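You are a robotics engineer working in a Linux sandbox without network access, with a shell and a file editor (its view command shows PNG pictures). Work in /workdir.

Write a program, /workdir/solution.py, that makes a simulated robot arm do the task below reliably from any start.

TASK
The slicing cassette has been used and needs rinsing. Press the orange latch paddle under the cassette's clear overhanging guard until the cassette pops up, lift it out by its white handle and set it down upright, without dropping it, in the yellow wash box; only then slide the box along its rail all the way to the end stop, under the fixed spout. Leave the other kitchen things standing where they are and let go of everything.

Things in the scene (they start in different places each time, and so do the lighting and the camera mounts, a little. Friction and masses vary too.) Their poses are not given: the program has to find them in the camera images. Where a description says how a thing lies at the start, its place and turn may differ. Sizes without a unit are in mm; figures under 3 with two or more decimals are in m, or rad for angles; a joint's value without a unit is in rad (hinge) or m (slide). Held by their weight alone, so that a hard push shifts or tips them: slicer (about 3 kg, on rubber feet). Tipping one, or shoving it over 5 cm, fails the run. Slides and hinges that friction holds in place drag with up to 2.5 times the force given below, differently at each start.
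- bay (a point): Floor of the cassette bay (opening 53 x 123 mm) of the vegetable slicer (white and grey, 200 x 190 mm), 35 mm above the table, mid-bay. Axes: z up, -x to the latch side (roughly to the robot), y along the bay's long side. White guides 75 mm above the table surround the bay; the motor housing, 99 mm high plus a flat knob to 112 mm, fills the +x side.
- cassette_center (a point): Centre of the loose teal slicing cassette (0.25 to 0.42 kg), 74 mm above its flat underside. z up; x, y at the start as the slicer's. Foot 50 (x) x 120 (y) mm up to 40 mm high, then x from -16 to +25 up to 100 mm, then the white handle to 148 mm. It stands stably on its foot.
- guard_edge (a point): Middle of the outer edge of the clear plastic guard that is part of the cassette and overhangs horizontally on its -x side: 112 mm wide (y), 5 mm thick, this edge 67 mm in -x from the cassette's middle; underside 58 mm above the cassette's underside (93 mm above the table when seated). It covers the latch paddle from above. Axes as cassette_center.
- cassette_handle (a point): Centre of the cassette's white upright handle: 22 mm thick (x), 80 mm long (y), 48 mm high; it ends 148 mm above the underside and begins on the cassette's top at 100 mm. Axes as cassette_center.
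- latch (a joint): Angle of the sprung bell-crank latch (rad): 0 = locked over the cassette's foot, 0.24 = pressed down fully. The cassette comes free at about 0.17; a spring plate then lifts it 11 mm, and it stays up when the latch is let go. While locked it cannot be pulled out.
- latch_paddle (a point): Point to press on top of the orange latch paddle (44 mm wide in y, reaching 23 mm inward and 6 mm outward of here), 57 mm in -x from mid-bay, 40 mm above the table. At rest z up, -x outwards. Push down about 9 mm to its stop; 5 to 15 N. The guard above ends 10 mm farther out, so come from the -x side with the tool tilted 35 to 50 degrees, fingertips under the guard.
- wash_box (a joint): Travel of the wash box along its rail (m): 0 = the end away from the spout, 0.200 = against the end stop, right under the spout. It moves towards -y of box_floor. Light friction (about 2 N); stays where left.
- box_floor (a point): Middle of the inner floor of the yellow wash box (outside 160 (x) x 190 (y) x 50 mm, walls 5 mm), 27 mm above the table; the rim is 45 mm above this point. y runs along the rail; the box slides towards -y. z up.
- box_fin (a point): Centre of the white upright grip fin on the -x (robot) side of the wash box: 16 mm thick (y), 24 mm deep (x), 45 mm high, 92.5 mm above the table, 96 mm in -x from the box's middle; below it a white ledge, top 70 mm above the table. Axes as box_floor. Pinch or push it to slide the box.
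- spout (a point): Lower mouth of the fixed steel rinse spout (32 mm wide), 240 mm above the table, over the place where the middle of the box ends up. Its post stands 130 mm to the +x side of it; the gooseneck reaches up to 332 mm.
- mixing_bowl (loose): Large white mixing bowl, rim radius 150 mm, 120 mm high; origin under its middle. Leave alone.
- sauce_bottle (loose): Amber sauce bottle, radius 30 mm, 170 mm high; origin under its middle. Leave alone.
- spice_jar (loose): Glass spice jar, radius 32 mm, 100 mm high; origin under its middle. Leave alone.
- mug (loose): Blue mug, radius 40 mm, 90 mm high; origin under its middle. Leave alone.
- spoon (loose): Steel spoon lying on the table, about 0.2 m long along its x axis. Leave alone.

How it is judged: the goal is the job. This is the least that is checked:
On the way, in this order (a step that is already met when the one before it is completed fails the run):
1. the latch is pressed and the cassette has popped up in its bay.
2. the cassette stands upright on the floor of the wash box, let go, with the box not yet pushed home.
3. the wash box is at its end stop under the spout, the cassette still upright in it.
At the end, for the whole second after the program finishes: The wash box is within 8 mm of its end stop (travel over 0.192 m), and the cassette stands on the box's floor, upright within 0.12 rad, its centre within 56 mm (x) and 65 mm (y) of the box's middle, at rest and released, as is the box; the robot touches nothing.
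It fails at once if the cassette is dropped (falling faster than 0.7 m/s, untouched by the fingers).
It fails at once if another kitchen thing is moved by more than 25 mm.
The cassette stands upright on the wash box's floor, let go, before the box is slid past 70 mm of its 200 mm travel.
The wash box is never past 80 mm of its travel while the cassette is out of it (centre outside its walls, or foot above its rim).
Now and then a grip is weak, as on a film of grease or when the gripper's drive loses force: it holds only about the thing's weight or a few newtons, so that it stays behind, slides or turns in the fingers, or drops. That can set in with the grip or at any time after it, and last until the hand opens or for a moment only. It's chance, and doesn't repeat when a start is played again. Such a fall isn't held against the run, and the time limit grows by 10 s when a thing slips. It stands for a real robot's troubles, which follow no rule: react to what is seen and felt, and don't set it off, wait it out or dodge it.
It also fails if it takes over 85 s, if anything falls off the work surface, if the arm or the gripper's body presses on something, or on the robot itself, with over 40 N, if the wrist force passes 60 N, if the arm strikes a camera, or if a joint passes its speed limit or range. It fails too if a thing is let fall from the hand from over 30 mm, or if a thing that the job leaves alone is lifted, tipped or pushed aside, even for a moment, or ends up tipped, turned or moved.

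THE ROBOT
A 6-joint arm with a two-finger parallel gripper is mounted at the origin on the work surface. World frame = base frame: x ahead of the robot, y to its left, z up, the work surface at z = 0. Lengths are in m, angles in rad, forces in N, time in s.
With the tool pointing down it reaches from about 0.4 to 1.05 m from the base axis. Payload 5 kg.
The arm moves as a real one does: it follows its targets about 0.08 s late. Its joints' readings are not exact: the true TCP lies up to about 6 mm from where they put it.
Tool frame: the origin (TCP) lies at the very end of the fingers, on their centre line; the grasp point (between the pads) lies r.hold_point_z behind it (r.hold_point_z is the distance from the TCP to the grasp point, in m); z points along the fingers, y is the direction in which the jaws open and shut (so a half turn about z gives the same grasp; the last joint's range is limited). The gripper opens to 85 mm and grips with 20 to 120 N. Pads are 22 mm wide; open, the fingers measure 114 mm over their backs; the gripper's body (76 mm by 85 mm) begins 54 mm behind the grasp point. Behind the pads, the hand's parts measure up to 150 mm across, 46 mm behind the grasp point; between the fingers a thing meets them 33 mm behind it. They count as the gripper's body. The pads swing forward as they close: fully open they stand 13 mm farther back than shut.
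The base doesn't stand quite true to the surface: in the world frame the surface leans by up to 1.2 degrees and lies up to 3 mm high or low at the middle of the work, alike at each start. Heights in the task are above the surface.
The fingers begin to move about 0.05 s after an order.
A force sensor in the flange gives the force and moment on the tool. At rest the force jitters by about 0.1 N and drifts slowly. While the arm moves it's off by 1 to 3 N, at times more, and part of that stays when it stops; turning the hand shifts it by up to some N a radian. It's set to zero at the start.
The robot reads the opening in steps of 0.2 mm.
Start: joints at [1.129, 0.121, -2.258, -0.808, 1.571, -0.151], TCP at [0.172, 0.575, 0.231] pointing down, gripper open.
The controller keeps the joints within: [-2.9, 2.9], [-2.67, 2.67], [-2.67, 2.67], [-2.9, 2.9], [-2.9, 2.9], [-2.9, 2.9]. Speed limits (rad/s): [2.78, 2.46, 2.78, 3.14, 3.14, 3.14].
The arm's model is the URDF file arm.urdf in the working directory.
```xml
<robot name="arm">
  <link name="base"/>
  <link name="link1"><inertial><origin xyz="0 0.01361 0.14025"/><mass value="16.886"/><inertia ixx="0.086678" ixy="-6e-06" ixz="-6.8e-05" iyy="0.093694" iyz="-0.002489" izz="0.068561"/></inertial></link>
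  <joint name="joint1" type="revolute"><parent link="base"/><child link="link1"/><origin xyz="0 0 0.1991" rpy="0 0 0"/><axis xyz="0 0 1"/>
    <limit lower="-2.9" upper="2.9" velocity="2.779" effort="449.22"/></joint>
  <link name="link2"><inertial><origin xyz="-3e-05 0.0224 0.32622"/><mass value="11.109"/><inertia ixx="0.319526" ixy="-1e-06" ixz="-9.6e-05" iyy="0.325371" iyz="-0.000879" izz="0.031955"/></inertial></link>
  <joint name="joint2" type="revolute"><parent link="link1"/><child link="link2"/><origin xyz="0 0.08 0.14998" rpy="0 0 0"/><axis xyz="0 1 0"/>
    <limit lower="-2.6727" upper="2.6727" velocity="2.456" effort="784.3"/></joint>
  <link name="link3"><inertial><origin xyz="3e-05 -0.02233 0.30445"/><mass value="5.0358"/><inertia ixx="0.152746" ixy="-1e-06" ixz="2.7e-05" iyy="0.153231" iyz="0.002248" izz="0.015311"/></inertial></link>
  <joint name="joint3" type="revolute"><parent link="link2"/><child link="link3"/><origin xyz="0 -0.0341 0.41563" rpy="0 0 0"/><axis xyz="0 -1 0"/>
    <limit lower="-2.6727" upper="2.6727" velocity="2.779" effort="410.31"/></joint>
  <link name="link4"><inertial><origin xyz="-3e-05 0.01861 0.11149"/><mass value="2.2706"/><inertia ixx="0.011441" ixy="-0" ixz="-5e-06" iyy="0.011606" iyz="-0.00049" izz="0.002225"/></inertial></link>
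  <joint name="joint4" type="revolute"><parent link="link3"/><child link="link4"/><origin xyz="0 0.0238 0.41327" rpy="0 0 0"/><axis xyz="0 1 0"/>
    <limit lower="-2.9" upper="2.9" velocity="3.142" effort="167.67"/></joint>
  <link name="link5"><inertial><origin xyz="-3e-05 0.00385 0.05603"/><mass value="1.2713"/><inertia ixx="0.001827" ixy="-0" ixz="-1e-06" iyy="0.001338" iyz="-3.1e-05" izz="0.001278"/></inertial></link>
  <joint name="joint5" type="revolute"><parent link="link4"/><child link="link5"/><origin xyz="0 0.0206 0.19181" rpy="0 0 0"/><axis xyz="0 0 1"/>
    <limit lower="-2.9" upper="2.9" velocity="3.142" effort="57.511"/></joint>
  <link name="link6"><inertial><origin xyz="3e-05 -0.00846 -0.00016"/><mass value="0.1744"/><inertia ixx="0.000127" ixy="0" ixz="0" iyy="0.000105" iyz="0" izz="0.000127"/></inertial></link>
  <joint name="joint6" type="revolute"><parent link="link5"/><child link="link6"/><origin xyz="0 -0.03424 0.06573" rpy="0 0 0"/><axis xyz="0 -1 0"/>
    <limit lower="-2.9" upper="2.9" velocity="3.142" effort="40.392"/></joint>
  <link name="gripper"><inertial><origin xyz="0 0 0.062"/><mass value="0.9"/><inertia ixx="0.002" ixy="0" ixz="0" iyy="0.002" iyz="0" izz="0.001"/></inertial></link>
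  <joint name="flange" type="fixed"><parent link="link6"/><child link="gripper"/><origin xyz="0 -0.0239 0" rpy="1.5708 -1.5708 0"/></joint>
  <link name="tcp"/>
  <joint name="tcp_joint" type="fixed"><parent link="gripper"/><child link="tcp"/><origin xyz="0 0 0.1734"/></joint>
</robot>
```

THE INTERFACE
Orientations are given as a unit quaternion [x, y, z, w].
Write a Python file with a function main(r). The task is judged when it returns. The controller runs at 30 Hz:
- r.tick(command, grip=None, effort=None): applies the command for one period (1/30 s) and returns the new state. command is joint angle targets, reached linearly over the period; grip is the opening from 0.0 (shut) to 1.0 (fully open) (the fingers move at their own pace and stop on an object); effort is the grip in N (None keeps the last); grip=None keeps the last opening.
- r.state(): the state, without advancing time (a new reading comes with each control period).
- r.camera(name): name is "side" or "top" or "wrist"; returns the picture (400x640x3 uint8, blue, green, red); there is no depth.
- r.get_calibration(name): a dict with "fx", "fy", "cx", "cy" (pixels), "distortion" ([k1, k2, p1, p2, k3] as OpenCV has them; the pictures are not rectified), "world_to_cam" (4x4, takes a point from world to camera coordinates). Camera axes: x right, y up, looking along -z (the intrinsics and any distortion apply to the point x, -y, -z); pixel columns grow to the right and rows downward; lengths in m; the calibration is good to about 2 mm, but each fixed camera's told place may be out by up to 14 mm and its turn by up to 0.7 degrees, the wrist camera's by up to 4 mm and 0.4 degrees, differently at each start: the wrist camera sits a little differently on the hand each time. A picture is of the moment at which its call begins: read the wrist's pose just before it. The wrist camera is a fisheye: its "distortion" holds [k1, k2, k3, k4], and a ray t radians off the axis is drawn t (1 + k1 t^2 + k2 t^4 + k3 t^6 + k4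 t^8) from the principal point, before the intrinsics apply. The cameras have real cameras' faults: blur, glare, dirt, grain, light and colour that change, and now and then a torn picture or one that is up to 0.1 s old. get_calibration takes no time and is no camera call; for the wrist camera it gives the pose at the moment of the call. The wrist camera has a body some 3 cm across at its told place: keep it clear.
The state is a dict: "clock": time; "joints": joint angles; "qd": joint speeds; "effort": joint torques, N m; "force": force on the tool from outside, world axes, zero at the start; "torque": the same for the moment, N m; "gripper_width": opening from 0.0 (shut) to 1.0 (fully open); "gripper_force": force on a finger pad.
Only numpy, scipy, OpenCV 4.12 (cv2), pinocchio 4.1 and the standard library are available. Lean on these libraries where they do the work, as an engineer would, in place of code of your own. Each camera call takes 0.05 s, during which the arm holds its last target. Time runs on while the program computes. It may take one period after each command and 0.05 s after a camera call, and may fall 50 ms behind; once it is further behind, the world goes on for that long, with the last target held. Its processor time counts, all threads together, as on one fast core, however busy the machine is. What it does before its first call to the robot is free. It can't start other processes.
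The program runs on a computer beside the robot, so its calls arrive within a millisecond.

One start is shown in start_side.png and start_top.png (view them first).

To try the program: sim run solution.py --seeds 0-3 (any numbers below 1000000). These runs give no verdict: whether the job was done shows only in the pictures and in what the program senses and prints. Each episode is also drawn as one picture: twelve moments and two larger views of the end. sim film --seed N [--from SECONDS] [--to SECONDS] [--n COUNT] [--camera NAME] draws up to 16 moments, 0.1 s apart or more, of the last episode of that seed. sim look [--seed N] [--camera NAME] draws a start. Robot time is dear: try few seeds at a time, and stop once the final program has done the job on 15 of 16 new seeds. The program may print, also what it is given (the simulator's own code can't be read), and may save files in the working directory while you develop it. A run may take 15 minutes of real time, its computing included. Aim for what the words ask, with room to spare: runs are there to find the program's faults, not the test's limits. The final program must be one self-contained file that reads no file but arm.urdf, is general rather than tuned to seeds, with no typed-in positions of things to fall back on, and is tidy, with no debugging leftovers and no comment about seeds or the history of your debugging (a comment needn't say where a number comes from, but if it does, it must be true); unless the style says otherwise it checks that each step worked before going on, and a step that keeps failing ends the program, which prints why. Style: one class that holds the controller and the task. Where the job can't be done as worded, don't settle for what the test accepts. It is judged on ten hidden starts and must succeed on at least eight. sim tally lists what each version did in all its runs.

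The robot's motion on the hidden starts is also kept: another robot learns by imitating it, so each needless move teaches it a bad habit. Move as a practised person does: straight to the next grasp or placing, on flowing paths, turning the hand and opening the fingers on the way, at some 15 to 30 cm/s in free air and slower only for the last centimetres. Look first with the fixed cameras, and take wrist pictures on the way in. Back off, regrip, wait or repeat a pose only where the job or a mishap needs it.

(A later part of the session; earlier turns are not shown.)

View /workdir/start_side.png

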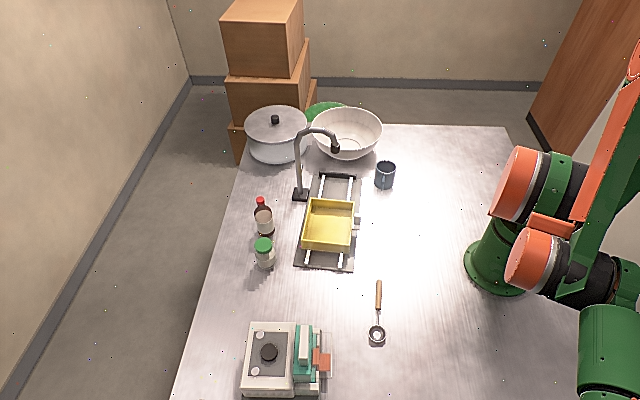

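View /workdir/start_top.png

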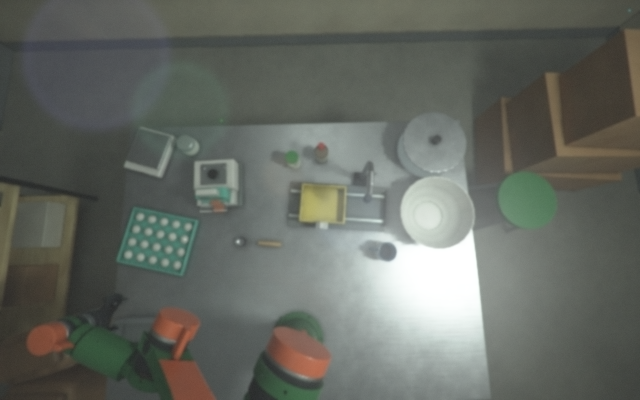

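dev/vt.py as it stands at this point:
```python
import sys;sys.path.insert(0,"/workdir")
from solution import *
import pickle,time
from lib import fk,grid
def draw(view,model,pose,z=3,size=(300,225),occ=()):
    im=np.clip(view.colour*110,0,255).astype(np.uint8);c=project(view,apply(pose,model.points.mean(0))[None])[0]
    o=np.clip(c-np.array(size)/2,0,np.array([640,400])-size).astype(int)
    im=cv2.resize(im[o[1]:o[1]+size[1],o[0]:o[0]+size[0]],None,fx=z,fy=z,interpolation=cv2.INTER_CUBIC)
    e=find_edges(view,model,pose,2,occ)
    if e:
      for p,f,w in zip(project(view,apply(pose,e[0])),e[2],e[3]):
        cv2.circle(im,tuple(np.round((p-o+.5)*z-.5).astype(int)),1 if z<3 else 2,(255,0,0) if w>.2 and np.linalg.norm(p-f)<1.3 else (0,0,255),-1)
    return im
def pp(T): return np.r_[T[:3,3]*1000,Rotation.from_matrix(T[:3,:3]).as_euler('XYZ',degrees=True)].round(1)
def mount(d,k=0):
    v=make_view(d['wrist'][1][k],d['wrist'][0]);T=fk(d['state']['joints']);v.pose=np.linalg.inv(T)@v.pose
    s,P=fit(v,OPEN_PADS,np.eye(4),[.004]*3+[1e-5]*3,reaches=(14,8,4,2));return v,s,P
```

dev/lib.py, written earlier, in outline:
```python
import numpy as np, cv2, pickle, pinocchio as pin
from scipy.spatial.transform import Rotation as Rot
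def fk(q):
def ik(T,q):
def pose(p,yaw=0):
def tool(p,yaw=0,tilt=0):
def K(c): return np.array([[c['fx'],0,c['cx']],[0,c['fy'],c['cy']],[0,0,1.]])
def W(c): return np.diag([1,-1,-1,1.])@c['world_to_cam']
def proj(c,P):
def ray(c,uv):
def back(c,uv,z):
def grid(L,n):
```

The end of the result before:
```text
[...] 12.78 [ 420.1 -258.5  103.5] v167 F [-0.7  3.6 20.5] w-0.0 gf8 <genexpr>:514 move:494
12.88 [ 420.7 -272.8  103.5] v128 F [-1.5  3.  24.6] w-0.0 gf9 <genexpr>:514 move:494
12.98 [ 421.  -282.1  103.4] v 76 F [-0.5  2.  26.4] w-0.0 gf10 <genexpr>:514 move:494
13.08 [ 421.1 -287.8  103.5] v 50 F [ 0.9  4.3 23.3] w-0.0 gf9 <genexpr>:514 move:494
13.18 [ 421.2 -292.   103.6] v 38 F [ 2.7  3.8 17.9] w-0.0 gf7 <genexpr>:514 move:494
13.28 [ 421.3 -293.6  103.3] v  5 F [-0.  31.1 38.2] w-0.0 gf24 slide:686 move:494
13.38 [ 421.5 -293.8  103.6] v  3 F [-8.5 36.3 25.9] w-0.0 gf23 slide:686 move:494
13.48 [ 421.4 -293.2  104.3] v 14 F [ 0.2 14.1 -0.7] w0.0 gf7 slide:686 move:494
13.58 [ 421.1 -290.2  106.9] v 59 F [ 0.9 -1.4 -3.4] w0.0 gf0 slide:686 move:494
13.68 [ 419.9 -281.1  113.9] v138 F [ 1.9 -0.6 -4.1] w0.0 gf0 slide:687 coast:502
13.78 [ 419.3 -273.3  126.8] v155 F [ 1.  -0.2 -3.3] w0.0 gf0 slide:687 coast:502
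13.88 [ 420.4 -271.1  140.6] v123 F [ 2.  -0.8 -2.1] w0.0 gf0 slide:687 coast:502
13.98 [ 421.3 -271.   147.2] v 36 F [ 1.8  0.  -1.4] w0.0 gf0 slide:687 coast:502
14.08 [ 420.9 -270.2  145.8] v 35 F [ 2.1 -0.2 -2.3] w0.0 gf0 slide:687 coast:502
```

```bash
cd /workdir; cat > dev/t7.py <<'E'
from vt import *
from lib import M,MD
from scipy.interpolate import CubicHermiteSpline
from scipy.ndimage import gaussian_filter1d as G
L=pickle.load(open(f'data/run_{sys.argv[1]}.pkl','rb'))
T=np.array([t[2]['clock'] for t in L['ticks']]);U=np.array([t[0] for t in L['ticks']]);Q=np.array([t[2]['joints'] for t in L['ticks']]);QD=np.array([t[2]['qd'] for t in L['ticks']])
tt=[];uu=[]
for k in range(len(T)): tt+=[T[k]-1/30+1e-6,T[k]];uu+=[U[max(k-1,0)],U[k]]
h=1/120;t=np.arange(.3,T[-1],h);uu=np.array(uu);q=G(CubicHermiteSpline(T,Q,QD)(t),3,axis=0);v=np.gradient(q,h,axis=0);a=np.gradient(v,h,axis=0)
tau=np.array([pin.rnea(M,MD,*x).copy()-pin.rnea(M,MD,x[0],0*x[0],0*x[0]) for x in zip(q,v,a)])
for j in range(6):
  best=[]
  for d in np.arange(0,.09,.005):
    e=G(np.interp(t-d,tt,uu[:,j]),3)-q[:,j];A=np.c_[tau[:,j],a[:,j],v[:,j],np.tanh(v[:,j]*50),1+0*t][10:-10];e=e[10:-10];c=np.linalg.lstsq(A,e)[0];best.append(((e-A@c).std(),d,c,e.std()))
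  b=min(best,key=lambda x:x[0]);print(j,'res %.5f d %.3f'%b[:2],b[2]*1e3,'| d=.075 raw %.5f res %.5f'%(best[15][3],best[15][0]),best[15][2]*1e3)
E
python3 dev/t7.py 1
```

```text
0 res 0.00084 d 0.010 [ 0.4669  3.3754 60.5846  0.5942  0.5451] | d=.075 raw 0.00163 res 0.00124 [ 0.3889  1.0677 -2.7974  0.3255  0.6788]
1 res 0.00173 d 0.015 [ 0.0123  5.9648 58.4877  0.6016  2.5762] | d=.075 raw 0.00629 res 0.00324 [ 0.4353  2.6538  2.587  -0.2833  2.7052]
2 res 0.00190 d 0.025 [-0.0795  3.5619 49.3084  0.719  -0.4197] | d=.075 raw 0.00266 res 0.00207 [-0.1159  2.0406  1.7696  0.3956 -0.4469]
3 res 0.00110 d 0.020 [ 1.1374  1.289  51.5334  0.4121 -0.3257] | d=.075 raw 0.00212 res 0.00118 [-0.3492 -0.4321 -3.3225  0.4526 -0.3166]
4 res 0.00089 d 0.065 [ 1.3153 -0.6348  6.3577  0.8979  0.2505] | d=.075 raw 0.00118 res 0.00089 [ 2.0722 -0.6407 -3.7702  0.9227  0.2511]
5 res 0.00062 d 0.065 [-48.0114  -0.5626   6.7655   1.0137  -0.1228] | d=.075 raw 0.00119 res 0.00064 [-47.3286  -0.5724  -3.3326   1.0343  -0.1315]
```

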